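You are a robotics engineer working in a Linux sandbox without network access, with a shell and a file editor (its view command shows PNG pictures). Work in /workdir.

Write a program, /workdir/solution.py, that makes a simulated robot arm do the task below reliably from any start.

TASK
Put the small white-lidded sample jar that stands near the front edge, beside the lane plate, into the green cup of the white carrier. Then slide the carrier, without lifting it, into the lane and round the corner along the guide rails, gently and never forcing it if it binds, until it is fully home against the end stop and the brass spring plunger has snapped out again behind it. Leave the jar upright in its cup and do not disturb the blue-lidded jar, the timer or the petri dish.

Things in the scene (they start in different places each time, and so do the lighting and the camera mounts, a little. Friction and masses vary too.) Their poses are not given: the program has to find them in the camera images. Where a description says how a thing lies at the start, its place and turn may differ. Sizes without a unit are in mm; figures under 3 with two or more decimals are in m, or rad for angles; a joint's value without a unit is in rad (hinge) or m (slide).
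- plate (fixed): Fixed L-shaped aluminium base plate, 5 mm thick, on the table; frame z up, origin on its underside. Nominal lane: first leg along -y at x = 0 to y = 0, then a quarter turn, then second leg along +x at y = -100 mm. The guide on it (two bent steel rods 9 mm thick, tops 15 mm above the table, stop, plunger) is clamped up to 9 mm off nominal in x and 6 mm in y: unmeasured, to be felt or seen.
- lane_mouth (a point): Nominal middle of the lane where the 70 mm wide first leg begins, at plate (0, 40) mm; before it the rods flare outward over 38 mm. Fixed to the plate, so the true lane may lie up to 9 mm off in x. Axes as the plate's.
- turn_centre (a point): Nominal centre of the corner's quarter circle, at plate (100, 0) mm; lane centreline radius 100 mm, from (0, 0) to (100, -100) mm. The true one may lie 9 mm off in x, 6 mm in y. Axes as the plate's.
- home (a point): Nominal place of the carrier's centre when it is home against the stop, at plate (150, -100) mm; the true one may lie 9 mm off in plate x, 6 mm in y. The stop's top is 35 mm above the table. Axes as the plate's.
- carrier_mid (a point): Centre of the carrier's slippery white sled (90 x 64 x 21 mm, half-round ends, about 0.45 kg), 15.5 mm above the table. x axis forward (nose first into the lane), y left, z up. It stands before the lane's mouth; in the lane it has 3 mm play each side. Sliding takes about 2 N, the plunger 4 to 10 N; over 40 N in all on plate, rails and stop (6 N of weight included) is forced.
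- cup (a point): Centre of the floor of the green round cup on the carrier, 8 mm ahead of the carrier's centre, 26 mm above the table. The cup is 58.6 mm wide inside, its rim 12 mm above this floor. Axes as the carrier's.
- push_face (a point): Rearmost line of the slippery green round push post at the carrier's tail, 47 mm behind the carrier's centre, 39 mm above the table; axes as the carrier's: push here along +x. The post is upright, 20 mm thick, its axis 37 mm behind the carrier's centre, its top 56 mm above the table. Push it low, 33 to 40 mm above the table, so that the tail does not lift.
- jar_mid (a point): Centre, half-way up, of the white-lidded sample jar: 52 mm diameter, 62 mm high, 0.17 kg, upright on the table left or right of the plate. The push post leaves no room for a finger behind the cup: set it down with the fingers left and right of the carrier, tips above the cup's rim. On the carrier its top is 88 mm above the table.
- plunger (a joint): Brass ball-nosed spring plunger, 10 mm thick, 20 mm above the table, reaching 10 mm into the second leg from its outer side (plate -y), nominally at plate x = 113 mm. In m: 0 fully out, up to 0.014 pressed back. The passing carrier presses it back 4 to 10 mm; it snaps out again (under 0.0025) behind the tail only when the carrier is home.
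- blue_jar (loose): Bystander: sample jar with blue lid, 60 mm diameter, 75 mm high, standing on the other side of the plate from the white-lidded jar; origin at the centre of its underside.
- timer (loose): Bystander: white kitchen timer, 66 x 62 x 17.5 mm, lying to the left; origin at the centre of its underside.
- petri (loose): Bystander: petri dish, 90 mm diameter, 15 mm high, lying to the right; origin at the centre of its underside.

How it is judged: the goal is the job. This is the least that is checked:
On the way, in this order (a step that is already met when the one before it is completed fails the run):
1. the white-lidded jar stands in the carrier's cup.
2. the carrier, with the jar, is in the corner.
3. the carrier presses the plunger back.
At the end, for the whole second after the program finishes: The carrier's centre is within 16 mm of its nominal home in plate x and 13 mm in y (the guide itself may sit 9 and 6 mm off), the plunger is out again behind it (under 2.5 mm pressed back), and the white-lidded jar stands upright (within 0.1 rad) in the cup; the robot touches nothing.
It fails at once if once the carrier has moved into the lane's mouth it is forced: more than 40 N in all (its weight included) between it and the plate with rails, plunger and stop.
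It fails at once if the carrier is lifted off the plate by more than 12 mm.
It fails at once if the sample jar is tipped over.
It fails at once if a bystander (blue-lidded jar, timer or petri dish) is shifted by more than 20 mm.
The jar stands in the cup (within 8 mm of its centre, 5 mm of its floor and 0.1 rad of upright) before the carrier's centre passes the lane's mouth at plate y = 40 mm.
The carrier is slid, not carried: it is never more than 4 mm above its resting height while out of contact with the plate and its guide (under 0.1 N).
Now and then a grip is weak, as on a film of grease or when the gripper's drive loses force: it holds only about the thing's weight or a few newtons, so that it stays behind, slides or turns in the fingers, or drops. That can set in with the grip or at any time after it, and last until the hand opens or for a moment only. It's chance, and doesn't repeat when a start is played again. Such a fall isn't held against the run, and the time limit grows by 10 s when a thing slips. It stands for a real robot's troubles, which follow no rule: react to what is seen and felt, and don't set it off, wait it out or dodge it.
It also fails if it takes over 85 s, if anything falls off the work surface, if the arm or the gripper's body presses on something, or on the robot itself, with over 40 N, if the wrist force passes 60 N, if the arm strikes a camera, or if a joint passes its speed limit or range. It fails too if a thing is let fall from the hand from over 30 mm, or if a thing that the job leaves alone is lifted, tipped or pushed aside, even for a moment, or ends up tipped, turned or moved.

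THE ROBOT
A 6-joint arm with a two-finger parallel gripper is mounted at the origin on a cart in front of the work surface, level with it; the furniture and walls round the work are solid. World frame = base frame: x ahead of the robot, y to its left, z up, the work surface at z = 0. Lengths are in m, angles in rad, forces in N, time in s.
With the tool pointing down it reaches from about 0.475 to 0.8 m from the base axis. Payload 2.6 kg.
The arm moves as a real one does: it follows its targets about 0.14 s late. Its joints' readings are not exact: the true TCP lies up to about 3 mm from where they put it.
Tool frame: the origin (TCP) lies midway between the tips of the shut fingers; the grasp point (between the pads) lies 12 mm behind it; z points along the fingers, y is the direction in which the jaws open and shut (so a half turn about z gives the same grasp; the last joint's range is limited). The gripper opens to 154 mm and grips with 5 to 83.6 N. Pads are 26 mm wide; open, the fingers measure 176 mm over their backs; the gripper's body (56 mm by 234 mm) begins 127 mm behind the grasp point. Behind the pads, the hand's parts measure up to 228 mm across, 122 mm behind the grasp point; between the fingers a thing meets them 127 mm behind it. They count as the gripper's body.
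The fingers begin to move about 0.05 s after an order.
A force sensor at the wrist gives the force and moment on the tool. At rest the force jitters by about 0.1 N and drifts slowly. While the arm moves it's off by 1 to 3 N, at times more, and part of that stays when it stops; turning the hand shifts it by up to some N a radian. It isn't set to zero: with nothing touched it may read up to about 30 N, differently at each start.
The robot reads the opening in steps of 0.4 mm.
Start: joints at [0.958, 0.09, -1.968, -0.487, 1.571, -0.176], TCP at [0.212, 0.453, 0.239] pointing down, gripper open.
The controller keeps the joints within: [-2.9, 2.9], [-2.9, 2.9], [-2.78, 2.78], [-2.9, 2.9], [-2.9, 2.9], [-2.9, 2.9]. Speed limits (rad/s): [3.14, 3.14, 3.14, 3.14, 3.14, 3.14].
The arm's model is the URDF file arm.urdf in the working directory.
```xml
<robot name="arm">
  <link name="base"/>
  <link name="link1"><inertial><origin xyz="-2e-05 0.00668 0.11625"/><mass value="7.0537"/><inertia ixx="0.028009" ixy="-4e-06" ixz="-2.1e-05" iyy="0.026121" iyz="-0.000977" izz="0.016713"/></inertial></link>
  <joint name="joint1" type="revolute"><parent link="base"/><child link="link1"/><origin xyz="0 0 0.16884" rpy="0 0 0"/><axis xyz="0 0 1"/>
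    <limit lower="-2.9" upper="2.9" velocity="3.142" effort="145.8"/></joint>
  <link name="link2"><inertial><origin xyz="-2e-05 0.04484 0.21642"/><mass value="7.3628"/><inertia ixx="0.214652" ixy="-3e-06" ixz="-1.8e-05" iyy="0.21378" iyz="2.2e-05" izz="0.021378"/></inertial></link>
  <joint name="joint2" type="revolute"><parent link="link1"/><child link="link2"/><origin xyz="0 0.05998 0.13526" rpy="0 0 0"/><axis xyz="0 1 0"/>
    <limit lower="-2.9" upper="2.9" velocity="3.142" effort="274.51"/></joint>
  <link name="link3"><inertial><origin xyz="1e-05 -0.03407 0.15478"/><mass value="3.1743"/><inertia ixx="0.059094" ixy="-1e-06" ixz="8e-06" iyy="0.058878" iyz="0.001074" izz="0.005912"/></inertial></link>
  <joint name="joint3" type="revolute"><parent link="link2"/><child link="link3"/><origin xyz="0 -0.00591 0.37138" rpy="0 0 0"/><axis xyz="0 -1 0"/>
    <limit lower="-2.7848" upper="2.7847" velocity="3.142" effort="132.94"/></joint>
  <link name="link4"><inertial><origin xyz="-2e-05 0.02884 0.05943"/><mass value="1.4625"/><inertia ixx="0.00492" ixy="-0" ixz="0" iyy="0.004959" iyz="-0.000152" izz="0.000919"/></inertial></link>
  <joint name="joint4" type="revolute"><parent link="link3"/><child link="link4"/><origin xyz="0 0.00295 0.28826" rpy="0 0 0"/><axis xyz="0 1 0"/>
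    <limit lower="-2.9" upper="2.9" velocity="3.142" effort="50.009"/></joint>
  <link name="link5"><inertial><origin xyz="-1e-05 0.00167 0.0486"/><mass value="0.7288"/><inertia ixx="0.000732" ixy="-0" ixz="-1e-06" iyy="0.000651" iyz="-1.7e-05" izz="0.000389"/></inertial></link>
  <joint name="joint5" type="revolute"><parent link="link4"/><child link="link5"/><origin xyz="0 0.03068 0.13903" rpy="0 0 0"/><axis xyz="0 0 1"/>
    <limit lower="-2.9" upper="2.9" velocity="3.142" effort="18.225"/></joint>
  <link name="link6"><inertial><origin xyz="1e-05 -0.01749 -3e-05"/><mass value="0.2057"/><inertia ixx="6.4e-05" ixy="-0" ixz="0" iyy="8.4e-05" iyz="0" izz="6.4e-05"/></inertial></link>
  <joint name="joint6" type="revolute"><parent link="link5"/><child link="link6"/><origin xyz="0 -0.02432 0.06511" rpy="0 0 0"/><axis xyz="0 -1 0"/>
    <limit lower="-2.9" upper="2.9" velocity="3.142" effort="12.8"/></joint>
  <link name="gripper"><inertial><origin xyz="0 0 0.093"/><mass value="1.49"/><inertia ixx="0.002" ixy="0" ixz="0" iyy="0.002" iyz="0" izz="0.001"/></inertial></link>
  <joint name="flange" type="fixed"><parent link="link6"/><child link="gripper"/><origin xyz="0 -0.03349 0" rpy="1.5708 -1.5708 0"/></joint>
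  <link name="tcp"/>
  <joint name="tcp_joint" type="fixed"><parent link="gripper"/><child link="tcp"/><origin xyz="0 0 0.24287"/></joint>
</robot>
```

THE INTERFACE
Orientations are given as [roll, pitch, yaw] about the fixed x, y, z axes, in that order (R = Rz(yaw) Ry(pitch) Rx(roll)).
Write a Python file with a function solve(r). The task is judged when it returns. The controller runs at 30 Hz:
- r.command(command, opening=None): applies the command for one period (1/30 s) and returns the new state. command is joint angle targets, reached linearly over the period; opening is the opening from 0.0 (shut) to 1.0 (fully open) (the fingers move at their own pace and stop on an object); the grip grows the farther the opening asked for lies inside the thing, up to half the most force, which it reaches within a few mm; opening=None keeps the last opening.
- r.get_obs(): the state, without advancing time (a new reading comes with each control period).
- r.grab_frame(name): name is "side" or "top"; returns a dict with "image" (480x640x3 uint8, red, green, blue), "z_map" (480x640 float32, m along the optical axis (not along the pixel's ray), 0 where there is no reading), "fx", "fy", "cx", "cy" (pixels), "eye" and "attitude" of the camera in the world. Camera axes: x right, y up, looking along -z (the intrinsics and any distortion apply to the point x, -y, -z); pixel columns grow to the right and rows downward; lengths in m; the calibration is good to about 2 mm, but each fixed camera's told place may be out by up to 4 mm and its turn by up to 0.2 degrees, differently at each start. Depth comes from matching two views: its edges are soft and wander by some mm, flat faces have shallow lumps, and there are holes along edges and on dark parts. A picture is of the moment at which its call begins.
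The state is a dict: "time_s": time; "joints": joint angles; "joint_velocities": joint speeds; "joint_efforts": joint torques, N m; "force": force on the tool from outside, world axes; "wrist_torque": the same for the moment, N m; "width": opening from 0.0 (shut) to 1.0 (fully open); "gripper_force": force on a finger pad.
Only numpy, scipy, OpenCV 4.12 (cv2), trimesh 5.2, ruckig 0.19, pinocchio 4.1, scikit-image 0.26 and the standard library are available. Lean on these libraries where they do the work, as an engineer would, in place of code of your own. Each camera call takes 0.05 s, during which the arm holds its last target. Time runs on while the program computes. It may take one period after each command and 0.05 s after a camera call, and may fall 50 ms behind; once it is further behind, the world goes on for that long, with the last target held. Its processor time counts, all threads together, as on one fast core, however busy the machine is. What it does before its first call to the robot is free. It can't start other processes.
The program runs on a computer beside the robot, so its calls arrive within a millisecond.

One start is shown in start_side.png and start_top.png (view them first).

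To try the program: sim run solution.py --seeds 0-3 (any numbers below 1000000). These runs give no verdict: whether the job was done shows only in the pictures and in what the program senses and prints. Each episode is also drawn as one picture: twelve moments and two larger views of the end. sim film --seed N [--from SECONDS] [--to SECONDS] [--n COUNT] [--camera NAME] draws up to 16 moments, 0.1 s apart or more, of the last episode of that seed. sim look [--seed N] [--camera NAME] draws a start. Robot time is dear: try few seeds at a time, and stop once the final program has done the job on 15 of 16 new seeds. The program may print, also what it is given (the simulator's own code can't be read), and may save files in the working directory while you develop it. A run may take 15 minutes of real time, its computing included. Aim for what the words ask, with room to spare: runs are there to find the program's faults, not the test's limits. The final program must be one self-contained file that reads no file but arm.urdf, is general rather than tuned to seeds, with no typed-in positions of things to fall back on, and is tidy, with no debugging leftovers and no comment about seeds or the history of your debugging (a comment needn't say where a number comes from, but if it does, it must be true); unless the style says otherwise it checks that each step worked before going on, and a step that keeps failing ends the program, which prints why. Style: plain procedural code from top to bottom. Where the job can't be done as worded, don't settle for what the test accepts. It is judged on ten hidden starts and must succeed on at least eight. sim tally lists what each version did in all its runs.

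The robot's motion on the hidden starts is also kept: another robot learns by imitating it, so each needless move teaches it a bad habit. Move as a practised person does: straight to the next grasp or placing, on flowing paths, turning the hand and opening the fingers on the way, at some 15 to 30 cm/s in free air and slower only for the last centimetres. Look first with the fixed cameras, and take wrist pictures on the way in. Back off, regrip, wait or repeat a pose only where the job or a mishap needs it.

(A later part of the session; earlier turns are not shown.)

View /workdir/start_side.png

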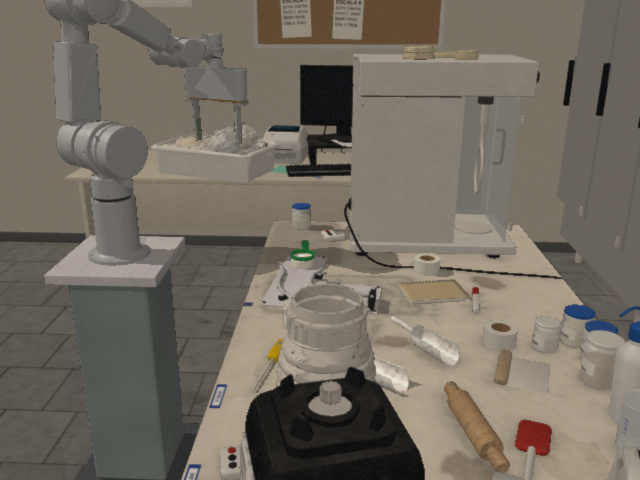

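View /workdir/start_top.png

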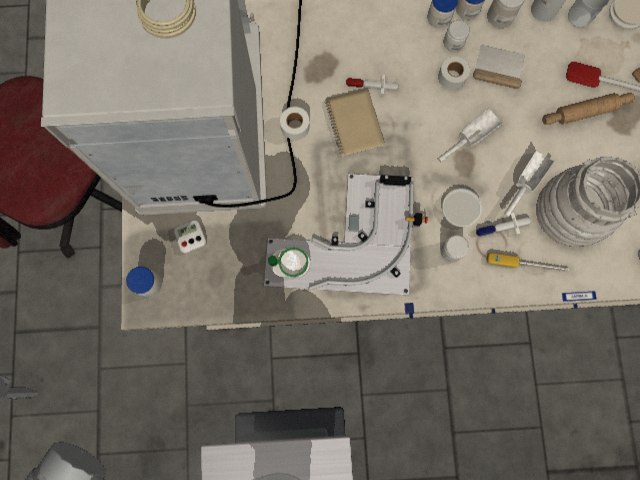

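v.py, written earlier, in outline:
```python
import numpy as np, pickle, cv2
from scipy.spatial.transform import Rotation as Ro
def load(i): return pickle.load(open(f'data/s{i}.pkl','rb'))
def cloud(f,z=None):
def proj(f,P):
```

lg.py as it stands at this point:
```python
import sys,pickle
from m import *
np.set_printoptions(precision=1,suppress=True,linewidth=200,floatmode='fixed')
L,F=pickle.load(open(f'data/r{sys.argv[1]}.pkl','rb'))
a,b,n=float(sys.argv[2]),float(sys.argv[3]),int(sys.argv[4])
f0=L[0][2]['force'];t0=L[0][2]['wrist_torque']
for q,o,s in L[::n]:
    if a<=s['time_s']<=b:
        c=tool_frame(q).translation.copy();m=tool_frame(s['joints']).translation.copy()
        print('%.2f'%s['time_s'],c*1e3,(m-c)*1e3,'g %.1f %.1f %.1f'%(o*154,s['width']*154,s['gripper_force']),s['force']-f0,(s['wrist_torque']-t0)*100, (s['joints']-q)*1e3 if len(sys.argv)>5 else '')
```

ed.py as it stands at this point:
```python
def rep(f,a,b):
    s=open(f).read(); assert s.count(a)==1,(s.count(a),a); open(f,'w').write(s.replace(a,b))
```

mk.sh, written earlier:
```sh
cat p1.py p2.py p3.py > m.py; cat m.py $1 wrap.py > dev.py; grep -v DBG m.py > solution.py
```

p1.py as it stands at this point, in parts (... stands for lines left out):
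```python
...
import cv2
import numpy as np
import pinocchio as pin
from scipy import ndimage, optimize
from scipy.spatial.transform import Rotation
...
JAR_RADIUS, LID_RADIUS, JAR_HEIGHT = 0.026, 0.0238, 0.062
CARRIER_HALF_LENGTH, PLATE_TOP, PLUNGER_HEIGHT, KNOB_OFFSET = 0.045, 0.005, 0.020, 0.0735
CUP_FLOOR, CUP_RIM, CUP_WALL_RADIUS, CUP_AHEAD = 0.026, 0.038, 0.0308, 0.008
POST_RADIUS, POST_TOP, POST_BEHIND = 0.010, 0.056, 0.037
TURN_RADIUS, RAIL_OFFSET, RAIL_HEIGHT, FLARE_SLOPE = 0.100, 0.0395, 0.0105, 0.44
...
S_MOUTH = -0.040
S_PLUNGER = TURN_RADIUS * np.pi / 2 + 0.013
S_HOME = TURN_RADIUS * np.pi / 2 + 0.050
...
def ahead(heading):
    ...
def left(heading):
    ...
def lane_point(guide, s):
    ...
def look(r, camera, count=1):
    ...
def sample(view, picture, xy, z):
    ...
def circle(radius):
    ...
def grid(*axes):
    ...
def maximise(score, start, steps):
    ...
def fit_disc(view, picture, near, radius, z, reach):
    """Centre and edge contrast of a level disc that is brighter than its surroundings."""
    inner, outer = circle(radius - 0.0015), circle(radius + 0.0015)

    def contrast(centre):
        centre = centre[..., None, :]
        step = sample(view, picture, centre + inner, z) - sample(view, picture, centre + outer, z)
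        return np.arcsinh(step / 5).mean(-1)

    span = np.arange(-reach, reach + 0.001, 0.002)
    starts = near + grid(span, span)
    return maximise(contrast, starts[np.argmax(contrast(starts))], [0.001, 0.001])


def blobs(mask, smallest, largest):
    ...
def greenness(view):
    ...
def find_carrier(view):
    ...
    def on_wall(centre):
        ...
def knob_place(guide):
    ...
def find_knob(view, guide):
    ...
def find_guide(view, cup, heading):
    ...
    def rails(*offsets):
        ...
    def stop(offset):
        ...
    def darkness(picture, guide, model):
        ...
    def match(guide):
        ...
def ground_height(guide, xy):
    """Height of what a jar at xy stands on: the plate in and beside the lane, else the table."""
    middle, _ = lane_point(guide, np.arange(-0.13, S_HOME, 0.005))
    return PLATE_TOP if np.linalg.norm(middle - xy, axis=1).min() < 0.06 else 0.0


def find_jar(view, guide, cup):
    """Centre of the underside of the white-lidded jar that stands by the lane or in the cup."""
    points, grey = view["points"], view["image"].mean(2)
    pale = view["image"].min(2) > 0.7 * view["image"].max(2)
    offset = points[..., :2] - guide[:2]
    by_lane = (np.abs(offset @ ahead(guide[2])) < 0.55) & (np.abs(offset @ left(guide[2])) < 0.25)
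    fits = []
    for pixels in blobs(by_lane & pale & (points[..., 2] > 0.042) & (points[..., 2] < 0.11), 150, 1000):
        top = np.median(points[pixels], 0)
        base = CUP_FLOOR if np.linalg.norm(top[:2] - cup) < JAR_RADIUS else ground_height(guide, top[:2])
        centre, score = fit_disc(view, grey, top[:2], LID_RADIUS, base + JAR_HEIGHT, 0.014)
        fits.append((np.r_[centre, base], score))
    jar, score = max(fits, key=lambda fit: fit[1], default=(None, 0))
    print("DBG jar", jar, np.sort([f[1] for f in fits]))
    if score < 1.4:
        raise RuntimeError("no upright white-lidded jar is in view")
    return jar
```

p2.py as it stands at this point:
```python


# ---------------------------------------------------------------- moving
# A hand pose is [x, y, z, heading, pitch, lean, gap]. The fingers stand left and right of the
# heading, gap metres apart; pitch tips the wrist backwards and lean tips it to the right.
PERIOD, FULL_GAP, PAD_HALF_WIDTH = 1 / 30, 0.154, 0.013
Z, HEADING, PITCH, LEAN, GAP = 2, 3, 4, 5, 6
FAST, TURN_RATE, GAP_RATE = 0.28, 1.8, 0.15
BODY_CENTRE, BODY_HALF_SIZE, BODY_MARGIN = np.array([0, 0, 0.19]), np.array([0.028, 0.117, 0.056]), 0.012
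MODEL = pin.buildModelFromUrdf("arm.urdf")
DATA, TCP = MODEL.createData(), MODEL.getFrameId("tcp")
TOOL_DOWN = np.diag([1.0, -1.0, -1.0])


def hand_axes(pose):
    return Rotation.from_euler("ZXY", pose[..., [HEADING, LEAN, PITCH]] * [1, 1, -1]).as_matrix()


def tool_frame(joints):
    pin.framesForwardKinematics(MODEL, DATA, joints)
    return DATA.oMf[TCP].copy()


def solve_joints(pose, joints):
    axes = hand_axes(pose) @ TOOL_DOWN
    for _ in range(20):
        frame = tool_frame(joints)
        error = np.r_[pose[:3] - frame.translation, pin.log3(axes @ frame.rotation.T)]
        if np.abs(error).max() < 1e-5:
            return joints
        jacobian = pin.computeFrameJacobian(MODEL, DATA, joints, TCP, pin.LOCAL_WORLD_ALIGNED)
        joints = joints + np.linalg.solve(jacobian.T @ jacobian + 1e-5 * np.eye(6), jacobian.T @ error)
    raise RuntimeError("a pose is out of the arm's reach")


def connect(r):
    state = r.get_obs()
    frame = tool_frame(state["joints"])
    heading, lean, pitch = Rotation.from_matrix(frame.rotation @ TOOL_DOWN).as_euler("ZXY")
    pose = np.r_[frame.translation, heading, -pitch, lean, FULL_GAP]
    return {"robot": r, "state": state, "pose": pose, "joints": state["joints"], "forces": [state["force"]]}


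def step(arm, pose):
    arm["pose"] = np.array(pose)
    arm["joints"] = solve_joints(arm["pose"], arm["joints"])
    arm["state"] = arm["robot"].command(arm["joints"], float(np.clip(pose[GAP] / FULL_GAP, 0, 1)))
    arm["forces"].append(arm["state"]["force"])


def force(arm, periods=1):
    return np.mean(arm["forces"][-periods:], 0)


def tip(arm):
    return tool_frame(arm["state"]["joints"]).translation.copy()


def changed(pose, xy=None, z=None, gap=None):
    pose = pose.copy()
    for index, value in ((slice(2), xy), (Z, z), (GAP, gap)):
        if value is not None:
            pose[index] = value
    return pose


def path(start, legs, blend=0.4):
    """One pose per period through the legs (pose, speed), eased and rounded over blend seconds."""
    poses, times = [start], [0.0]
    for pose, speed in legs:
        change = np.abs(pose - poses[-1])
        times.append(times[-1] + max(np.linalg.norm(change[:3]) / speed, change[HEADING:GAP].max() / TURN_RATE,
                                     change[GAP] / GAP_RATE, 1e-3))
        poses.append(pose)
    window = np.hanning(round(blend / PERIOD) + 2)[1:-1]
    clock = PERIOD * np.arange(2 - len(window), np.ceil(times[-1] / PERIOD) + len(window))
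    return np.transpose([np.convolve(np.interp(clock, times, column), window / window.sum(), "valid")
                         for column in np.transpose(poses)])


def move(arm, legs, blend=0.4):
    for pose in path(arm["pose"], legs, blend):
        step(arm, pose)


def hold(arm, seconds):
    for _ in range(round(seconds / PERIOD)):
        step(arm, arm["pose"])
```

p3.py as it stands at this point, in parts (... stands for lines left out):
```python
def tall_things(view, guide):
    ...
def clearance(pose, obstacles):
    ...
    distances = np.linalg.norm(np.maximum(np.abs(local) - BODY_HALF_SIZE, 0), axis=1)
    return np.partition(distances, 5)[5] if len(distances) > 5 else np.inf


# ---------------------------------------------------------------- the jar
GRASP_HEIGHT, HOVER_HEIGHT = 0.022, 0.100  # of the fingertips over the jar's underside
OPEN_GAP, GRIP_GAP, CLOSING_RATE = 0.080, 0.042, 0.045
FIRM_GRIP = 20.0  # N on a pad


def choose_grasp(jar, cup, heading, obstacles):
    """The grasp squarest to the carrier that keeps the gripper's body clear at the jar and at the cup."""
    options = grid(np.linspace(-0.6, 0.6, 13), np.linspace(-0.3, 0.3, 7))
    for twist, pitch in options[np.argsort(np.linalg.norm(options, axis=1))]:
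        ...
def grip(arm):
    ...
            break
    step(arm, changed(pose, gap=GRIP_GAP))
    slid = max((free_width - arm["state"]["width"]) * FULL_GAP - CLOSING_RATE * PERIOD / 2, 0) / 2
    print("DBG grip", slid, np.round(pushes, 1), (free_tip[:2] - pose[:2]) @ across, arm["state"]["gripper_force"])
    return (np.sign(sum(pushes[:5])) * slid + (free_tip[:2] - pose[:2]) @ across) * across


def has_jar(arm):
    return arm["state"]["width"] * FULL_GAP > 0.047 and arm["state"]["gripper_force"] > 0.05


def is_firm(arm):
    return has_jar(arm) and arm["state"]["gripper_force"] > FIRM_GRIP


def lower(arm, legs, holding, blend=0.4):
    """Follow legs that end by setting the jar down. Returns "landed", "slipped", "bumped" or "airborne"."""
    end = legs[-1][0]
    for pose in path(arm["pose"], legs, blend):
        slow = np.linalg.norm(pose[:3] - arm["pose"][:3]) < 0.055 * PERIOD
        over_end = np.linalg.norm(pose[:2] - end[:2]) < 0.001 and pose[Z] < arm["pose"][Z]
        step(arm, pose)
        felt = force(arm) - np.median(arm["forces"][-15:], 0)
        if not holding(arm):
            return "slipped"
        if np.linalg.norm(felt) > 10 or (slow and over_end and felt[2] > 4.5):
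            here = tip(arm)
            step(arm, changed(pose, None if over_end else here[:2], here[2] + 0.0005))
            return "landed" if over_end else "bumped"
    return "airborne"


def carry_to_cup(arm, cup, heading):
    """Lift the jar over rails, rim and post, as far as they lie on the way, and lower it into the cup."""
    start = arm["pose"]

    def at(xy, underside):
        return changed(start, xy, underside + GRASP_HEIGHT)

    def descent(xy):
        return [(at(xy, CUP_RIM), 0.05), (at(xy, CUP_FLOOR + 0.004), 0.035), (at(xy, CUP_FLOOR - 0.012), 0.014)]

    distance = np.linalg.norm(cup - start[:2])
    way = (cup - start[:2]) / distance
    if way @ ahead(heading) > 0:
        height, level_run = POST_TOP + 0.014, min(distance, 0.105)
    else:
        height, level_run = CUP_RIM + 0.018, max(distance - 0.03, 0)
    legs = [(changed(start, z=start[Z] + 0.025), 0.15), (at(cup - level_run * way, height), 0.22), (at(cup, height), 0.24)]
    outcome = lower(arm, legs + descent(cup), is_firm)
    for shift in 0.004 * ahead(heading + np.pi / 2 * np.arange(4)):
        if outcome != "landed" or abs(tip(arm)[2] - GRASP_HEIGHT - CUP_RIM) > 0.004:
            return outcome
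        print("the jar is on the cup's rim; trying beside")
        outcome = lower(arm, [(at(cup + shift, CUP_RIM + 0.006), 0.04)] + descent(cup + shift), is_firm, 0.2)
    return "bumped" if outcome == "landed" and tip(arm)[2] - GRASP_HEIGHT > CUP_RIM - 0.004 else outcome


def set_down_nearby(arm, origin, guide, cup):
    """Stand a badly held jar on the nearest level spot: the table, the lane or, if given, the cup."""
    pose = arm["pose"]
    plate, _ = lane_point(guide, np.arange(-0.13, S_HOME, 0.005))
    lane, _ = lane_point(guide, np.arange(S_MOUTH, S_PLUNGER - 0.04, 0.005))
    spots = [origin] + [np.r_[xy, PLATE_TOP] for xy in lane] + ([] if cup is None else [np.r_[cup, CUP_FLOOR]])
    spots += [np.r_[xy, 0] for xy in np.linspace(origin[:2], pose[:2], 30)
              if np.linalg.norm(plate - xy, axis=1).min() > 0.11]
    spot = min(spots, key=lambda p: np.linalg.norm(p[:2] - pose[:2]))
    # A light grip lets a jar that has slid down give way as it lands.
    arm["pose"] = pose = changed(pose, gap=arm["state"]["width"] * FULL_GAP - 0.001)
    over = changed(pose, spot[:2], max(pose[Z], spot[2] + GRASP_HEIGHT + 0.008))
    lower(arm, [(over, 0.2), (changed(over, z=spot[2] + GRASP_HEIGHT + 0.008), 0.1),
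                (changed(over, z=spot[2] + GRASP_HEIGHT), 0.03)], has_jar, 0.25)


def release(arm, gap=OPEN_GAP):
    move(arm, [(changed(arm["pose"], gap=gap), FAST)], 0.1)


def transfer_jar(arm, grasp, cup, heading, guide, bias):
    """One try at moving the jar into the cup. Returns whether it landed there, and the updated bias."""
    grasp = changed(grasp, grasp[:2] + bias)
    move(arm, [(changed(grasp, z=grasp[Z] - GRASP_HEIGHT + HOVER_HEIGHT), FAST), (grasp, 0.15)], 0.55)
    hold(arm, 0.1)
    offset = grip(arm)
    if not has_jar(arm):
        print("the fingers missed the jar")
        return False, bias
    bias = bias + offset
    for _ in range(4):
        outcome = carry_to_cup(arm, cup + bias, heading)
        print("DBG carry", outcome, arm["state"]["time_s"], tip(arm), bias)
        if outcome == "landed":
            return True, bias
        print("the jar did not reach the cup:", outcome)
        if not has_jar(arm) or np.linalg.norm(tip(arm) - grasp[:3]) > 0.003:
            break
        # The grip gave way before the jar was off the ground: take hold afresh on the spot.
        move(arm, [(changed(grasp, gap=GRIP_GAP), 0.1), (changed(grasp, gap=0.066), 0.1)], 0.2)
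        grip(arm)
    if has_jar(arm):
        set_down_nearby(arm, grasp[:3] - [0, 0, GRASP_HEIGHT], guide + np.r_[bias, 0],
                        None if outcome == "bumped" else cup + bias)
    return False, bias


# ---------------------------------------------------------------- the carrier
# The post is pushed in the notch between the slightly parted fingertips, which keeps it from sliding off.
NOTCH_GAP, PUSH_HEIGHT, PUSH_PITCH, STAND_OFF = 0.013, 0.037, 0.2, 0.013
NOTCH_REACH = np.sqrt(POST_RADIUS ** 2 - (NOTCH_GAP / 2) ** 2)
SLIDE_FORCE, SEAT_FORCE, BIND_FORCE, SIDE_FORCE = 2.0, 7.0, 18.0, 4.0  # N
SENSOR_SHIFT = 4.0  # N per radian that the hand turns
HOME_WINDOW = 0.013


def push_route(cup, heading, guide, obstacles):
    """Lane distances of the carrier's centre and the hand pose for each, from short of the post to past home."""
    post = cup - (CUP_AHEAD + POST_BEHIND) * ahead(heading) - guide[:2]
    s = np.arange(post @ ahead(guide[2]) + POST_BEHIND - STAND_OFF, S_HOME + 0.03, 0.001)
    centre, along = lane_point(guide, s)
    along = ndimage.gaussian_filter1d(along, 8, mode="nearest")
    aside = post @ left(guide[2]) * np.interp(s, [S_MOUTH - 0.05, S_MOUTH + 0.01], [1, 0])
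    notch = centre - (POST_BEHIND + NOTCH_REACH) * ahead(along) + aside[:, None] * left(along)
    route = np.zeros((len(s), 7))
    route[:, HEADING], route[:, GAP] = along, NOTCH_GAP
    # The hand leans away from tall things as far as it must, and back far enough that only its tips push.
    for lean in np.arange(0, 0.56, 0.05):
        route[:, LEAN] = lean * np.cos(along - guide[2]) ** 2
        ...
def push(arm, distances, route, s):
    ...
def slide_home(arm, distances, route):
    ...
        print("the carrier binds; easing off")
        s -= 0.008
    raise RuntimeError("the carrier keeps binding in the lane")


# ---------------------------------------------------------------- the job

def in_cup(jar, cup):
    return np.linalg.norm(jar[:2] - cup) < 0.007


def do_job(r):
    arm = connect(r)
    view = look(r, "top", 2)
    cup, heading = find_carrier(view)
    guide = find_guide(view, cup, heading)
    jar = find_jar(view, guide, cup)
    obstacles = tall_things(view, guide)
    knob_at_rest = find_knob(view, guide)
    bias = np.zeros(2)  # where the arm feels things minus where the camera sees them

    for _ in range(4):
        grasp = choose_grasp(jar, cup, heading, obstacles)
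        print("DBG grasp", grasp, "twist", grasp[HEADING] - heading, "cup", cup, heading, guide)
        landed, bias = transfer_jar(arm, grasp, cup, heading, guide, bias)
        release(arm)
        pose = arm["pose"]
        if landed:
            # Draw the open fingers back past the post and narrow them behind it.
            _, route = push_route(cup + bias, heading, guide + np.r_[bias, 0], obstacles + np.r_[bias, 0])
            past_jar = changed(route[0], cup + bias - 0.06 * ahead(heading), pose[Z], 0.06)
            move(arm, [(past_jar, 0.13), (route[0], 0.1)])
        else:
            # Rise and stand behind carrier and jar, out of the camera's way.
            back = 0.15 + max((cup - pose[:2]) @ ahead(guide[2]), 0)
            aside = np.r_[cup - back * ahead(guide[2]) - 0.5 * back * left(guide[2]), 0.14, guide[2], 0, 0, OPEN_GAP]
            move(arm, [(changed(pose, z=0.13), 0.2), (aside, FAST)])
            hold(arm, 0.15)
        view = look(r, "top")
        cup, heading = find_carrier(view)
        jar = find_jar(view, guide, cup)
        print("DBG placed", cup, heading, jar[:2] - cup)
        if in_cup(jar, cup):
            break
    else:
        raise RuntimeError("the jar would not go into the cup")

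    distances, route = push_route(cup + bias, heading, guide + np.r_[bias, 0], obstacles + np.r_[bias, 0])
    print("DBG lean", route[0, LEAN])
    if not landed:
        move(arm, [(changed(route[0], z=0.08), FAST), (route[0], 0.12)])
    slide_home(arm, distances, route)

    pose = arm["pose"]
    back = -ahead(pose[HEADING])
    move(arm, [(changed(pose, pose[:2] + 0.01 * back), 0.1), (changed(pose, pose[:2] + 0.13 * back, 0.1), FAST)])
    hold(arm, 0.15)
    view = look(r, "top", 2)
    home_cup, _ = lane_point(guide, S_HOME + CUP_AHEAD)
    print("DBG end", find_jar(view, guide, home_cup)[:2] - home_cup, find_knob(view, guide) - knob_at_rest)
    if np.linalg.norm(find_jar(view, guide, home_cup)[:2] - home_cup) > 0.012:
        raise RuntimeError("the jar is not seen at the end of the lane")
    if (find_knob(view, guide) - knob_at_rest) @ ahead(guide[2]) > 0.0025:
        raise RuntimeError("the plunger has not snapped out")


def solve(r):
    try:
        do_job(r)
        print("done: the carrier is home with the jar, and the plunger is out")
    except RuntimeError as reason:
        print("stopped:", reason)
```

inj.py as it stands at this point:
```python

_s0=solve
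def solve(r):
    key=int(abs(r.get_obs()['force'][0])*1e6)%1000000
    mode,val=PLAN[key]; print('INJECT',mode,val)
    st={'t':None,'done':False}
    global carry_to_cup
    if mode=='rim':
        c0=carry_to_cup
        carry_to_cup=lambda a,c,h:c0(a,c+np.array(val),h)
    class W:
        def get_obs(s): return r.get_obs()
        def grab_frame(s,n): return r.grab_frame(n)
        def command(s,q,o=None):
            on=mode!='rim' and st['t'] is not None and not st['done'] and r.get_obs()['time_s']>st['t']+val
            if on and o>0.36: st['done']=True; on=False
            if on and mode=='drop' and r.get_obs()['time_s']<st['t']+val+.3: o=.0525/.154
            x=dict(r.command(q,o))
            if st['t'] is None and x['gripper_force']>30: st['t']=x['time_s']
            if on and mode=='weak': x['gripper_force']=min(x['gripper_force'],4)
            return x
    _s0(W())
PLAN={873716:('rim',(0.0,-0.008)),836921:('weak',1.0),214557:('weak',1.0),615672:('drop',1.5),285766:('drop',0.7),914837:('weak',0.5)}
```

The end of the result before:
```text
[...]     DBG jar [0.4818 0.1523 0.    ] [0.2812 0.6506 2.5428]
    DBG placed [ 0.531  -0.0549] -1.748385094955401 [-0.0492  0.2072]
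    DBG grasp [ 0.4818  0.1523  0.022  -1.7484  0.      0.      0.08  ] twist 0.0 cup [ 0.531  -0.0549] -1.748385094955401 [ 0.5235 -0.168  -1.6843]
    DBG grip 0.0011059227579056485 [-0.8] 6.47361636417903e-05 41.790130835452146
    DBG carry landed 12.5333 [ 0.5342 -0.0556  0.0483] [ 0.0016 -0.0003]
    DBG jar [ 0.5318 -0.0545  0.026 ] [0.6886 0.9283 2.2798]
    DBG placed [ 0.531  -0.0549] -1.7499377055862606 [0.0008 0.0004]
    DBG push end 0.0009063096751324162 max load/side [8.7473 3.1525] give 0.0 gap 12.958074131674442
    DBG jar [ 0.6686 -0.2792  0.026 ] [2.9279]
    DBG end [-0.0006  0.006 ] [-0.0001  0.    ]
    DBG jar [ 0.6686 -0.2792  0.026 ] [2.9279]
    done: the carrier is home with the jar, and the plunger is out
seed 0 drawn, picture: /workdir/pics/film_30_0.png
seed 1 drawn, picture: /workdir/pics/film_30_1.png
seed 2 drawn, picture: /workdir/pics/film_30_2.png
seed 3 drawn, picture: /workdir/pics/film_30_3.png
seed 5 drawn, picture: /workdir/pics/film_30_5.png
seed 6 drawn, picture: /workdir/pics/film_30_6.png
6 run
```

```bash
cd /workdir; cat > fr2.py <<'E'
import sys,pickle,cv2,numpy as np
from v import proj
rows=[]
for sd,c,e in ((0,(.56,-.04),(.66,-.28)),(2,(.546,.09),(.66,-.14)),(3,(.48,-.08),(.636,-.133))):
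    L,F=pickle.load(open(f'data/r{sd}.pkl','rb')); row=[]
    for f,p in ((F[2][2],c),(F[-1][2],e),(F[-2][2],e)):
        u,v=proj(f,np.r_[p,.05]).astype(int); row.append(cv2.resize(f['image'][v-35:v+35,u-35:u+35],(420,420),interpolation=cv2.INTER_CUBIC))
    rows.append(np.hstack(row))
cv2.imwrite('a.png',np.vstack(rows)[...,::-1])
E
python3 fr2.py; python3 lg.py 0 6.0 7.4 1 | cut -c1-100
```

View /workdir/a.png

```text
6.01 [558.0 -46.8  57.7] [1.2 0.3 6.4] g 42.0 50.7 41.8 [-0.4 -8.5 -1.5] [-19.2  21.0   2.6] 
6.04 [558.0 -46.8  56.5] [0.8 0.3 5.8] g 42.0 50.7 41.8 [ 0.1 -9.2 -1.8] [-21.1  19.8   1.9] 
6.08 [558.0 -46.8  55.4] [0.6 0.4 5.4] g 42.0 50.7 41.8 [-0.5 -8.6 -1.7] [-21.4  19.5   2.4] 
6.11 [558.0 -46.8  54.3] [0.7 0.4 5.1] g 42.0 50.7 41.8 [-0.3 -8.9 -1.4] [-20.0  17.3   2.0] 
6.14 [558.0 -46.8  53.4] [1.0 0.6 5.2] g 42.0 50.7 41.8 [-6.1 -6.2  8.9] [ 32.9 164.9  -8.5] 
6.17 [558.0 -46.8  59.1] [ 1.8  0.4 -0.7] g 42.0 50.7 41.8 [-6.4 -7.1 12.0] [  9.4 172.2  -7.2] 
6.21 [558.0 -46.9  59.2] [ 2.6  0.4 -1.1] g 42.0 50.7 41.8 [-6.9 -5.9 16.6] [ 34.0 197.7  -8.9] 
6.24 [560.6 -46.5  58.6] [-0.0 -0.0 -0.5] g 42.0 50.7 41.8 [-6.3 -5.9 13.5] [ 46.7 179.1  -4.9] 
6.28 [560.5 -46.6  58.6] [-0.0  0.2 -0.4] g 49.7 50.7 41.8 [-6.6 -6.4 13.1] [ 27.8 177.4  -6.3] 
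6.31 [560.5 -46.5  58.7] [ 0.0  0.1 -0.6] g 49.7 50.7 41.8 [-6.3 -6.1 13.8] [ 27.7 181.6  -7.5] 
6.34 [560.5 -46.5  58.7] [ 0.0  0.0 -0.5] g 51.0 50.7 41.8 [-5.9 -6.2 13.6] [ 33.6 160.6  -4.0] 
6.38 [560.5 -46.5  58.7] [-0.0  0.1 -0.6] g 54.7 51.1 21.7 [-4.3 -6.6 12.0] [ 36.9 129.5  -2.3] 
6.41 [560.5 -46.5  58.7] [-0.3  0.2 -1.1] g 59.7 51.8 0.0 [ 0.6 -7.7  1.5] [-7.0  6.7  3.1] 
6.44 [560.5 -46.5  58.7] [-1.6  0.2 -2.4] g 64.7 54.4 0.2 [-0.6 -7.5 -1.5] [ 2.5 19.1  3.9] 
6.47 [560.5 -46.5  58.7] [-2.9 -0.3 -3.1] g 69.7 58.1 0.0 [ -2.7 -10.6  -1.6] [-40.0  38.1   2.1] 
6.51 [560.5 -46.5  58.7] [-2.5 -0.0 -2.8] g 74.7 62.2 0.0 [-1.7 -9.6 -0.6] [-20.2  21.1   2.6] 
6.54 [560.5 -46.5  58.7] [-1.7  0.3 -2.2] g 78.5 67.0 0.0 [-0.8 -8.8  0.6] [-10.4  15.6   2.4] 
6.58 [560.5 -46.5  58.7] [-1.2  0.2 -2.0] g 79.9 71.8 0.0 [-0.4 -8.8  0.4] [-17.0  12.5   2.7] 
6.61 [560.5 -46.5  58.7] [-1.2 -0.3 -2.0] g 80.0 75.5 0.0 [-0.3 -9.4 -0.1] [-23.9  14.2   2.8] 
6.64 [560.5 -46.5  58.7] [-1.2 -0.5 -2.1] g 80.0 77.7 0.0 [ -0.3 -10.0  -0.1] [-28.4  18.7   2.7] 
6.67 [560.5 -46.5  59.0] [-1.2 -0.2 -2.4] g 80.0 78.9 0.0 [-0.2 -9.3  0.1] [-22.9  17.3   3.8] 
6.71 [560.5 -46.5  59.8] [-1.1  0.1 -3.0] g 80.0 79.6 0.0 [-0.1 -8.4  0.1] [-16.2  14.9   2.3] 
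6.74 [560.5 -46.5  61.2] [-1.1  0.0 -4.5] g 80.0 79.6 0.0 [-0.2 -8.7  0.2] [-17.2  15.0   2.8] 
6.78 [560.5 -46.5  63.5] [-1.2 -0.3 -6.9] g 80.0 80.0 0.0 [-0.2 -9.7 -0.2] [-25.7  12.7   2.9] 
6.81 [560.5 -46.5  66.8] [ -1.7  -0.3 -10.2] g 80.0 80.0 0.0 [ -0.0 -10.1  -1.1] [-26.3  13.5   2.2]
6.84 [560.5 -46.5  71.2] [ -2.3   0.0 -13.9] g 80.0 80.0 0.0 [-0.2 -9.3 -1.2] [-20.1  17.8   4.1] 
6.88 [560.5 -46.5  76.4] [ -2.5   0.3 -17.6] g 80.0 80.0 0.0 [-0.0 -8.9 -0.8] [-14.8  16.0   2.6] 
6.91 [560.5 -46.5  82.4] [ -2.5   0.2 -20.8] g 80.0 80.0 0.0 [-1.2 -8.4 -1.0] [-18.6  17.2   3.5] 
6.94 [560.5 -46.5  88.7] [ -2.3  -0.1 -23.5] g 80.0 80.0 0.0 [-0.5 -9.2 -1.0] [-24.5  17.7   1.4] 
6.97 [560.5 -46.5  95.3] [ -1.9  -0.2 -25.4] g 80.0 80.0 0.0 [-0.1 -9.6 -0.5] [-24.5  16.4   4.0] 
7.01 [560.5 -46.3 101.9] [ -1.5  -0.2 -26.7] g 80.0 80.0 0.0 [-0.4 -9.2 -0.0] [-21.3  13.3   1.7] 
7.04 [560.3 -45.7 108.2] [ -1.1  -0.8 -27.1] g 80.0 80.0 0.0 [-0.2 -9.5 -0.1] [-18.7  15.2   2.1] 
7.08 [560.0 -44.4 114.0] [ -0.6  -2.2 -26.7] g 80.0 80.0 0.0 [-0.4 -9.2  0.3] [-21.7  16.6   2.4] 
7.11 [559.5 -42.1 119.1] [  0.2  -4.7 -25.3] g 80.0 80.0 0.0 [-0.6 -8.6  0.6] [-24.9  15.8   3.2] 
7.14 [558.7 -38.5 123.3] [  1.3  -8.3 -23.0] g 80.0 80.0 0.0 [-0.4 -8.6  2.2] [-23.7  14.6   1.7] 
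7.17 [557.6 -33.6 126.6] [  2.6 -13.2 -19.9] g 80.0 80.0 0.0 [-0.7 -8.3  1.4] [-19.6  13.5   3.0] 
7.21 [556.2 -27.3 129.1] [  3.9 -19.4 -16.4] g 80.0 80.0 0.0 [ -0.4 -10.0   1.5] [-33.4  14.4   1.7]
7.24 [554.5 -19.8 130.7] [  5.3 -26.0 -12.7] g 80.0 80.0 0.0 [  0.1 -11.5   0.3] [-50.9  14.5   2.9]
7.28 [552.7 -11.6 131.8] [  6.6 -31.2  -9.3] g 80.0 80.0 0.0 [ -0.3 -12.6   0.6] [-51.6  15.4   2.2]
7.31 [550.7  -2.8 132.5] [  7.7 -35.1  -6.6] g 80.0 80.0 0.0 [ -0.5 -10.4   0.9] [-39.3  22.2   2.6]
7.34 [548.7   6.3 133.1] [  9.2 -38.1  -4.0] g 80.0 80.0 0.0 [  0.8 -10.7  -0.1] [-30.8  25.9   2.1]
7.38 [546.7  15.4 133.6] [ 11.5 -40.7  -1.2] g 80.0 80.0 0.0 [  1.2 -10.0   0.5] [-33.9  10.1   2.4]
```

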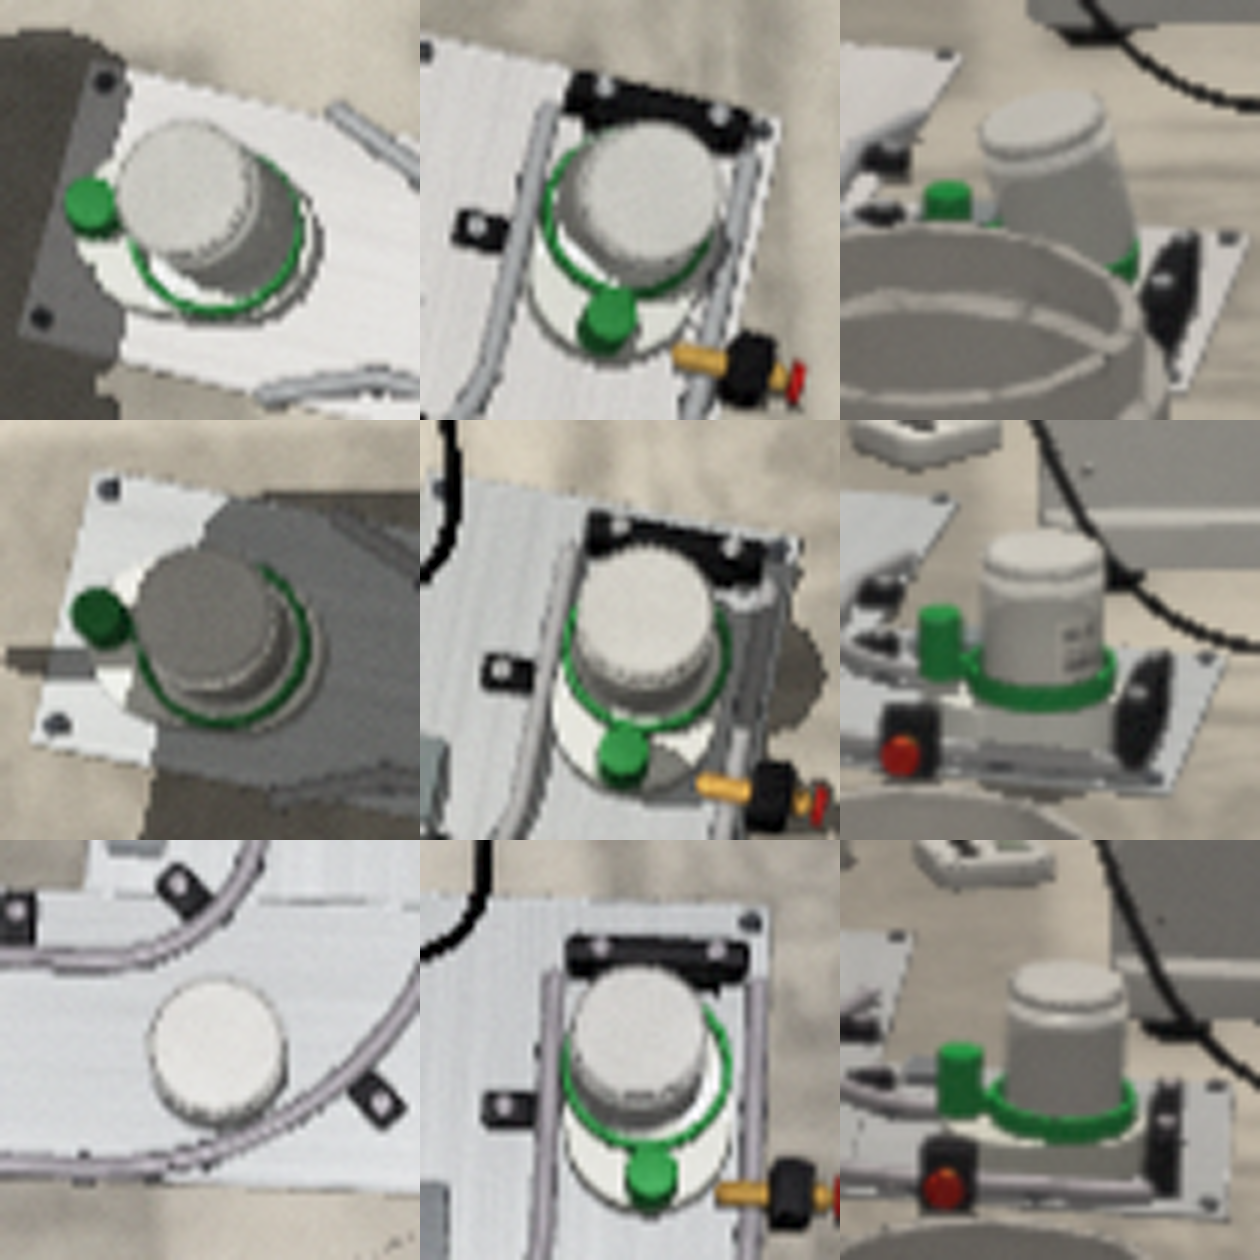

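```bash
cd /workdir; cat > t3.py <<'E'
from m import *
import m,pickle
m.print=lambda *a:0
np.set_printoptions(precision=2,suppress=True,linewidth=200)
class R:
    def __init__(s,fs): s.fs=list(fs)
    def grab_frame(s,n): return s.fs.pop(0)
def fd(view,pic,near,z,reach=.014):
    inner, outer = circle(LID_RADIUS - 0.0015), circle(LID_RADIUS + 0.0015)
    def c(centre):
        centre=centre[...,None,:]
        st=np.arcsinh((sample(view,pic,centre+inner,z)-sample(view,pic,centre+outer,z))/.03)
        return np.maximum(st,-0.6*st).mean(-1)
    span=np.arange(-reach,reach+.001,.002); s=near+grid(span,span)
    return maximise(c,s[np.argmax(c(s))],[.001,.001])
for sd in range(10):
    L,F=pickle.load(open(f'data/r{sd}.pkl','rb')); T=[f for n,t,f in F if n=='top']
    w0=look(R(T[:2]),'top',2); c0,h=find_carrier(w0); g=find_guide(w0,c0,h); j0=find_jar(w0,g,c0)
    w=look(R([T[-4]]),'top'); c,h=find_carrier(w); j=find_jar(w,g,c)
    lg=np.log(w['image'].mean(2)+10)
    j2,sc=fd(w,lg,c,.088); j3,s3=fd(w0,np.log(w0['image'].mean(2)+10),j0[:2],.062)
    P=w['points'];P0=w0['points']
    mk=(np.linalg.norm(P[...,:2]-j2,axis=-1)<.015); m2=mk&(np.linalg.norm(P0[...,:2]-c0,axis=-1)<.022)
    A=np.c_[P[mk][:,:2]-j2,np.ones(mk.sum())]; pl=np.linalg.lstsq(A,P[mk][:,2],rcond=None)[0]
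    pale = w["image"].min(2) > 0.7 * w["image"].max(2)
    junk=[round(fd(w,lg,np.median(P[px],0)[:2],.062)[1],2) for px in blobs(pale&(P[...,2]>.042)&(P[...,2]<.11)&(P[...,0]<.8),150,1000)]
    print(sd,(j[:2]-c)*1e3,(j2-c)*1e3,round(sc,2),'first',(j3-j0[:2])*1e3,round(s3,2),'h %.1f d %.1f'%(np.median(P[mk][:,2])*1e3,np.median((P-P0)[m2][:,2])*1e3),pl[:2],np.array(junk))
E
python3 t3.py
```

```text
0 [0.3  6.74] [ 4.83 11.93] 2.21 first [ 0.07 -0.04] 2.72 h 87.3 d 64.9 [-0.41 -0.47] [1.85 1.68 2.21]
1 [ 2.05 -2.3 ] [ 1.82 -2.31] 2.59 first [0. 0.] 2.7 h 87.1 d 61.5 [0.19 0.1 ] [1.78 1.79 1.75 2.57 1.46]
2 [-4.68 -2.46] [0.01 1.47] 1.9 first [-0.06 -0.1 ] 2.79 h 91.6 d 63.4 [-0.2   0.21] [1.64 1.93]
3 [ 2.68 -2.01] [ 1.68 -1.02] 2.46 first [-0.03  0.1 ] 2.7 h 86.8 d 58.9 [-0.04  0.03] [1.58 1.79 1.67 1.19 2.53]
4 [-1.65 -0.01] [-1.75  0.05] 2.52 first [-0.09  0.02] 2.58 h 81.0 d 62.4 [-0.05  0.02] [1.64 1.88 2.53 1.39]
5 [-0.    1.21] [-0.41  1.25] 2.63 first [0. 0.] 2.66 h 85.5 d 60.0 [0.64 0.48] [1.91 1.95 1.6  2.58]
6 [0.79 0.36] [0.08 0.36] 2.32 first [ 0.04 -0.1 ] 2.53 h 79.8 d 63.1 [0.12 0.19] [1.73 1.31 1.79 2.26]
7 [0.15 1.2 ] [-0.32  1.28] 2.79 first [-0.08 -0.06] 2.97 h 91.4 d 59.9 [-0.08  0.19] [1.2  1.92 1.51 2.74 1.75]
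8 [0.87 0.02] [ 0.1  -0.03] 2.48 first [-0.08 -0.1 ] 2.58 h 88.8 d 59.6 [-0.03 -0.02] [1.73 1.93 1.51 2.39 1.34]
9 [-2.17 -3.87] [-2.36 -3.98] 2.54 first [0. 0.] 2.46 h 82.4 d 63.3 [-0.12 -0.02] [1.89 1.39 2.5 ]
```

```bash
cd /workdir; python3 - <<'E'
from ed import rep
rep('p1.py','''"""Centre and edge contrast of a level disc that is brighter than its surroundings."""
''','''"""Centre and edge contrast of a level disc, mostly brighter than its surroundings."""
    picture = np.log(picture + 10)
''')
rep('p1.py','''        step = sample(view, picture, centre + inner, z) - sample(view, picture, centre + outer, z)
        return np.arcsinh(step / 5).mean(-1)''','''        edge = sample(view, picture, centre + inner, z) - sample(view, picture, centre + outer, z)
        edge = np.arcsinh(edge / 0.03)
        return np.maximum(edge, -0.6 * edge).mean(-1)''')
rep('p1.py',"min() < 0.06 else","min() < 0.05 else")
rep('p1.py','''    for pixels in blobs(by_lane & pale & (points[..., 2] > 0.042) & (points[..., 2] < 0.11), 150, 1000):
        top = np.median(points[pixels], 0)
''','''    for pixels in blobs(by_lane & pale & (points[..., 2] > 0.042) & (points[..., 2] < 0.13), 150, 1000):
        top = np.median(points[pixels], 0)
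        spread = np.percentile(np.linalg.norm(points[pixels][:, :2] - top[:2], axis=1), 75)
        if spread > 1.3 * JAR_RADIUS or np.percentile(points[pixels][:, 2], 95) > 0.11:
            continue
''')
rep('p1.py',"if score < 1.4:","if score < 1.5:")
rep('p2.py','''"forces": [state["force"]]}''','''"forces": [state["force"]], "grips": []}''')
rep('p2.py','''    arm["forces"].append(arm["state"]["force"])
''','''    arm["forces"].append(arm["state"]["force"])
    arm["grips"].append(arm["state"]["gripper_force"])
''')
s=open('p3.py').read()
a=s.index("def has_jar"); b=s.index("# ---------------------------------------------------------------- the carrier")
s=s[:a]+'''def has_jar(arm):
    return arm["state"]["width"] * FULL_GAP > 0.047 and max(arm["grips"][-3:]) > 0.05


def is_firm(arm):
    return has_jar(arm) and arm["grips"][-1] > FIRM_GRIP


def is_weak(arm):
    return has_jar(arm) and not is_firm(arm)


def lower(arm, legs, holding, blend=0.4):
    """Follow legs that end by setting the jar down. Returns "landed", "slipped", "bumped" or "unfelt"."""
    poses = path(arm["pose"], legs, blend)
    for index, pose in enumerate(poses):
        slow = np.linalg.norm(pose[:3] - arm["pose"][:3]) < 0.04 * PERIOD
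        over_end = np.linalg.norm(pose[:2] - poses[-1, :2]) < 0.001
        step(arm, pose)
        felt = force(arm) - np.median(arm["forces"][-12:], 0)
        if not holding(arm):
            return "slipped"
        if over_end and felt[2] > (LANDING_FORCE if slow else BUMP_FORCE):
            step(arm, changed(pose, z=tip(arm)[2] + 0.001))
            return "landed"
        if np.linalg.norm(felt) > BUMP_FORCE + 2:
            arm["pose"] = changed(pose, tip(arm)[:2], tip(arm)[2])
            move(arm, [(poses[max(index - 9, 0)], 0.1)], 0.2)
            return "bumped"
    return "unfelt"


def lift_off_rim(arm):
    """Raise the jar off the rim. Returns the direction in which it touched, told by the wrist's moment."""
    pressed = arm["state"]
    move(arm, [(changed(arm["pose"], z=arm["pose"][Z] + 0.006), 0.03)], 0.25)
    push_back = pressed["force"] - arm["state"]["force"]
    moment = pressed["wrist_torque"] - arm["state"]["wrist_torque"]
    to_underside = -WRIST_TO_TIP * hand_axes(arm["pose"])[:, 2] - [0, 0, GRASP_HEIGHT]
    side = np.cross([0, 0, 1], moment - np.cross(to_underside, push_back))[:2]
    return side / np.linalg.norm(side)


def carry_to_cup(arm, cup, heading):
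    """Lift the jar over rails, rim and post, as far as they lie on the way, and lower it into the cup."""
    start = arm["pose"]

    def at(xy, underside):
        return changed(start, xy, underside + GRASP_HEIGHT)

    def descent(xy):
        return [(at(xy, CUP_FLOOR + 0.003), 0.028), (at(xy, CUP_FLOOR - 0.012), 0.014)]

    distance = np.linalg.norm(cup - start[:2])
    way = (cup - start[:2]) / max(distance, 1e-6)
    if way @ ahead(heading) > 0:
        height, level_run = POST_TOP + 0.014, min(distance, 0.105)
    else:
        height, level_run = CUP_RIM + 0.020, max(distance - 0.03, 0)
    legs = [(changed(start, z=start[Z] + 0.025), 0.15), (at(cup - level_run * way, height), 0.22),
            (at(cup, height), 0.24), (at(cup, CUP_RIM + 0.005), 0.06)]
    outcome = lower(arm, legs + descent(cup), is_firm)
    for _ in range(4):
        if outcome != "landed" or tip(arm)[2] - GRASP_HEIGHT < CUP_FLOOR + 0.0035:
            break
        print("the jar stands too high, on the cup's rim; shifting it")
        cup = cup - 0.005 * lift_off_rim(arm)
        print("DBG new aim", cup, tip(arm))
        outcome = lower(arm, [(changed(arm["pose"], cup), 0.03)] + descent(cup), is_firm, 0.2)
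    return outcome


def set_down_nearby(arm, origin, guide, cup):
    """Stand a badly held jar on the nearest level spot (table, lane or, if given, cup) and return the spot."""
    here = arm["pose"][:2]
    plate, _ = lane_point(guide, np.arange(-0.13, S_HOME, 0.005))
    lane, _ = lane_point(guide, np.arange(S_MOUTH + 0.01, S_PLUNGER - 0.04, 0.005))
    spots = [origin] + [np.r_[xy, PLATE_TOP] for xy in lane] + ([] if cup is None else [np.r_[cup, CUP_FLOOR]])
    spots += [np.r_[xy, 0] for xy in np.linspace(origin[:2], here, 30) if np.linalg.norm(plate - xy, axis=1).min() > 0.11]
    spot = min(spots, key=lambda p: np.linalg.norm(p[:2] - here))
    down = changed(arm["pose"], spot[:2], spot[2] + GRASP_HEIGHT)
    near = changed(down, z=down[Z] + 0.008)
    # A weak grip gives way as the jar lands. In a firm one the jar may hang low, so it comes down slowly.
    for holding, speed in ((is_weak, 0.12), (has_jar, 0.035)):
        if holding(arm):
            over = changed(down, z=max(arm["pose"][Z], near[Z]))
            if lower(arm, [(over, 0.2), (near, speed), (down, 0.03)], holding, 0.25) in ("landed", "unfelt"):
                return spot
    if has_jar(arm):
        raise RuntimeError("the jar cannot be set down")
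    return None


def transfer_jar(arm, origin, cup, heading, guide):
    """Bring the gripped jar to the cup, taking hold afresh where the grip gives way. False if it is lost."""
    for _ in range(5):
        if not has_jar(arm):
            return False
        outcome = carry_to_cup(arm, cup, heading)
        print("DBG carry", outcome, arm["state"]["time_s"], tip(arm), np.round(arm["grips"][-3:], 1))
        if outcome == "landed":
            return True
        print("the jar did not reach the cup:", outcome)
        origin = set_down_nearby(arm, origin, guide, None if outcome == "bumped" else cup)
        if origin is None:
            return False
        if np.allclose(origin[:2], cup):
            return True
        opened = changed(arm["pose"], gap=0.066)
        move(arm, [(opened, FAST), (changed(opened, z=origin[2] + GRASP_HEIGHT), 0.1)], 0.15)
        grip(arm)
    raise RuntimeError("the grip on the jar keeps failing")


'''+s[b:]
a=s.index("def in_cup"); b=s.index("def solve(r)")
s=s[:a]+'''def do_job(r):
    arm = connect(r)
    view = look(r, "top", 2)
    cup, heading = find_carrier(view)
    guide = find_guide(view, cup, heading)
    jar = find_jar(view, guide, cup)
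    obstacles = tall_things(view, guide)
    knob_at_rest = find_knob(view, guide)
    bias = np.zeros(2)  # where the arm feels things minus where the camera sees them

    for attempt in range(4):
        # A jar that leans on the cup's rim has its lid off to one side and its foot to the other.
        slant = np.zeros(2)
        if jar[2] == CUP_FLOOR:
            slant = 0.008 * (jar[:2] - cup) / np.linalg.norm(jar[:2] - cup)
        origin = jar + np.r_[bias - slant, 0]
        grasp = choose_grasp(origin, cup, heading, obstacles)
        print("DBG grasp", grasp, "twist", grasp[HEADING] - heading, "cup", cup, heading, guide)
        hover = changed(grasp, z=origin[2] + HOVER_HEIGHT)
        risen = changed(arm["pose"], z=max(arm["pose"][Z], hover[Z]))
        move(arm, [(risen, 0.2), (hover, FAST), (grasp, 0.15)], 0.55)
        hold(arm, 0.1)
        offset = grip(arm)
        if attempt == 0 and has_jar(arm):
            bias = offset
        felt_guide = guide + np.r_[bias, 0]
        along_pads = ahead(grasp[HEADING])
        landed = transfer_jar(arm, origin, cup + bias + (slant @ along_pads) * along_pads, heading, felt_guide)

        pose = changed(arm["pose"], gap=OPEN_GAP)
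        move(arm, [(pose, FAST)], 0.1)
        if landed:
            # Draw the open fingers back past the post and narrow them behind it.
            _, route = push_route(cup + bias, heading, felt_guide, obstacles + np.r_[bias, 0])
            past_jar = changed(route[0], cup + bias - 0.06 * ahead(heading), pose[Z], 0.06)
            move(arm, [(past_jar, 0.13), (route[0], 0.1)])
        else:
            print("the jar is not in the hand; looking for it")
            back = 0.15 + max((cup - pose[:2]) @ ahead(guide[2]), 0)
            aside = np.r_[cup - back * ahead(guide[2]) - 0.5 * back * left(guide[2]), 0.14, guide[2], 0, 0, OPEN_GAP]
            move(arm, [(changed(pose, z=0.13), 0.2), (aside, FAST)])
            hold(arm, 0.15)
        view = look(r, "top")
        cup, heading = find_carrier(view)
        jar = find_jar(view, guide, cup)
        print("DBG placed", cup, heading, jar[:2] - cup)
        if np.linalg.norm(jar[:2] - cup) < 0.006:
            break
    else:
        raise RuntimeError("the jar would not stand in the cup")

    distances, route = push_route(cup + bias, heading, felt_guide, obstacles + np.r_[bias, 0])
    print("DBG lean", route[0, LEAN])
    if not landed:
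        move(arm, [(changed(route[0], z=0.09), FAST), (route[0], 0.12)])
    slide_home(arm, distances, route)

    # Withdraw, which also lets the camera see the end of the lane.
    pose = arm["pose"]
    back = -ahead(pose[HEADING])
    move(arm, [(changed(pose, pose[:2] + 0.01 * back), 0.1), (changed(pose, pose[:2] + 0.13 * back, 0.1), FAST)])
    hold(arm, 0.15)
    view = look(r, "top")
    home_cup, _ = lane_point(guide, S_HOME + CUP_AHEAD)
    jar = find_jar(view, guide, home_cup)
    print("DBG end", jar[:2] - home_cup, find_knob(view, guide) - knob_at_rest)
    if np.linalg.norm(jar[:2] - home_cup) > 0.012:
        raise RuntimeError("the jar is not seen at the end of the lane")
    if (find_knob(view, guide) - knob_at_rest) @ ahead(guide[2]) > 0.0025:
        raise RuntimeError("the plunger has not snapped out")


'''+s[b:]
s=s.replace("FIRM_GRIP = 20.0  # N on a pad","FIRM_GRIP, LANDING_FORCE, BUMP_FORCE = 20.0, 4.5, 9.0  # N")
open('p3.py','w').write(s)
rep('p2.py',"PAD_HALF_WIDTH = 1 / 30, 0.154, 0.013","PAD_HALF_WIDTH, WRIST_TO_TIP = 1 / 30, 0.154, 0.013, 0.243")
E
sh mk.sh inj.py
cat > t4.py <<'E'
from m import *
import m,pickle,sys
np.set_printoptions(precision=4,suppress=True,linewidth=200)
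class R:
    def __init__(s,fs): s.fs=list(fs)
    def grab_frame(s,n): return s.fs.pop(0)
m.print=lambda *a:print(*[np.round(x,4) for x in a[-1:]],end=' ') if 'guide' not in a[0] else 0
for sd in range(10):
    L,F=pickle.load(open(f'data/r{sd}.pkl','rb')); T=[f for n,t,f in F if n=='top']
    w0=look(R(T[:2]),'top',2); c0,h0=find_carrier(w0); g=find_guide(w0,c0,h0); j0=find_jar(w0,g,c0)
    w=look(R([T[-4]]),'top'); c,h=find_carrier(w); j=find_jar(w,g,c)
    Fo=np.array([s['force'] for q,o,s in L]); P=np.array([tool_frame(q).translation.copy() for q,o,s in L]);a=b=0
    for i in range(15,len(L)):
        if L[i][2]['gripper_force']>30 and P[i,2]>.05:
            f=Fo[i]-np.median(Fo[i-11:i+1],0); a=max(a,np.linalg.norm(f))
            if np.linalg.norm(P[i]-P[i-1])<.04/30: b=max(b,f[2])
    print('|',sd,round(h0,3),round(h,3),j[:2]-c,'noise',round(a,1),round(b,1))
E
python3 t4.py
```

```text
undefined set() unused {'_', 'solve'}
0.0453 [2.7185] 0.0452 [2.2013] | 0 -1.729 -1.691 [0.0043 0.0116] noise 19.1 17.6
0.0447 [2.6967] 0.0446 [2.5908] | 1 -1.588 -1.587 [ 0.0019 -0.0023] noise 6.4 0.1
0.0453 [2.7862] 0.0451 [2.0173] | 2 -1.754 -1.754 [-0.0156 -0.0074] noise 4.7 0.2
0.0447 [2.7006] 0.0447 [2.4628] | 3 -1.684 -1.686 [ 0.0016 -0.001 ] noise 5.9 1.5
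0.0444 [1.9632 2.5808] 0.0445 [1.8674 2.5197] | 4 -1.78 -1.771 [-0.0016  0.0001] noise 3.3 0.4
0.0449 [2.6642] 0.0446 [2.628] | 5 -1.616 -1.62 [-0.0004  0.0012] noise 4.8 0.5
0.0447 [2.5258] 0.0446 [2.319] | 6 -1.753 -1.754 [0.0001 0.0004] noise 4.2 0.7
0.0449 [2.968] 0.0447 [2.7944] | 7 -1.746 -1.74 [-0.0003  0.0013] noise 3.4 0.5
0.0449 [2.5751] 0.0449 [2.4767] | 8 -1.554 -1.556 [ 0.0002 -0.0001] noise 3.0 0.6
0.0448 [2.4584] 0.0445 [2.5378] | 9 -1.579 -1.571 [-0.0024 -0.004 ] noise 3.6 0.5
```

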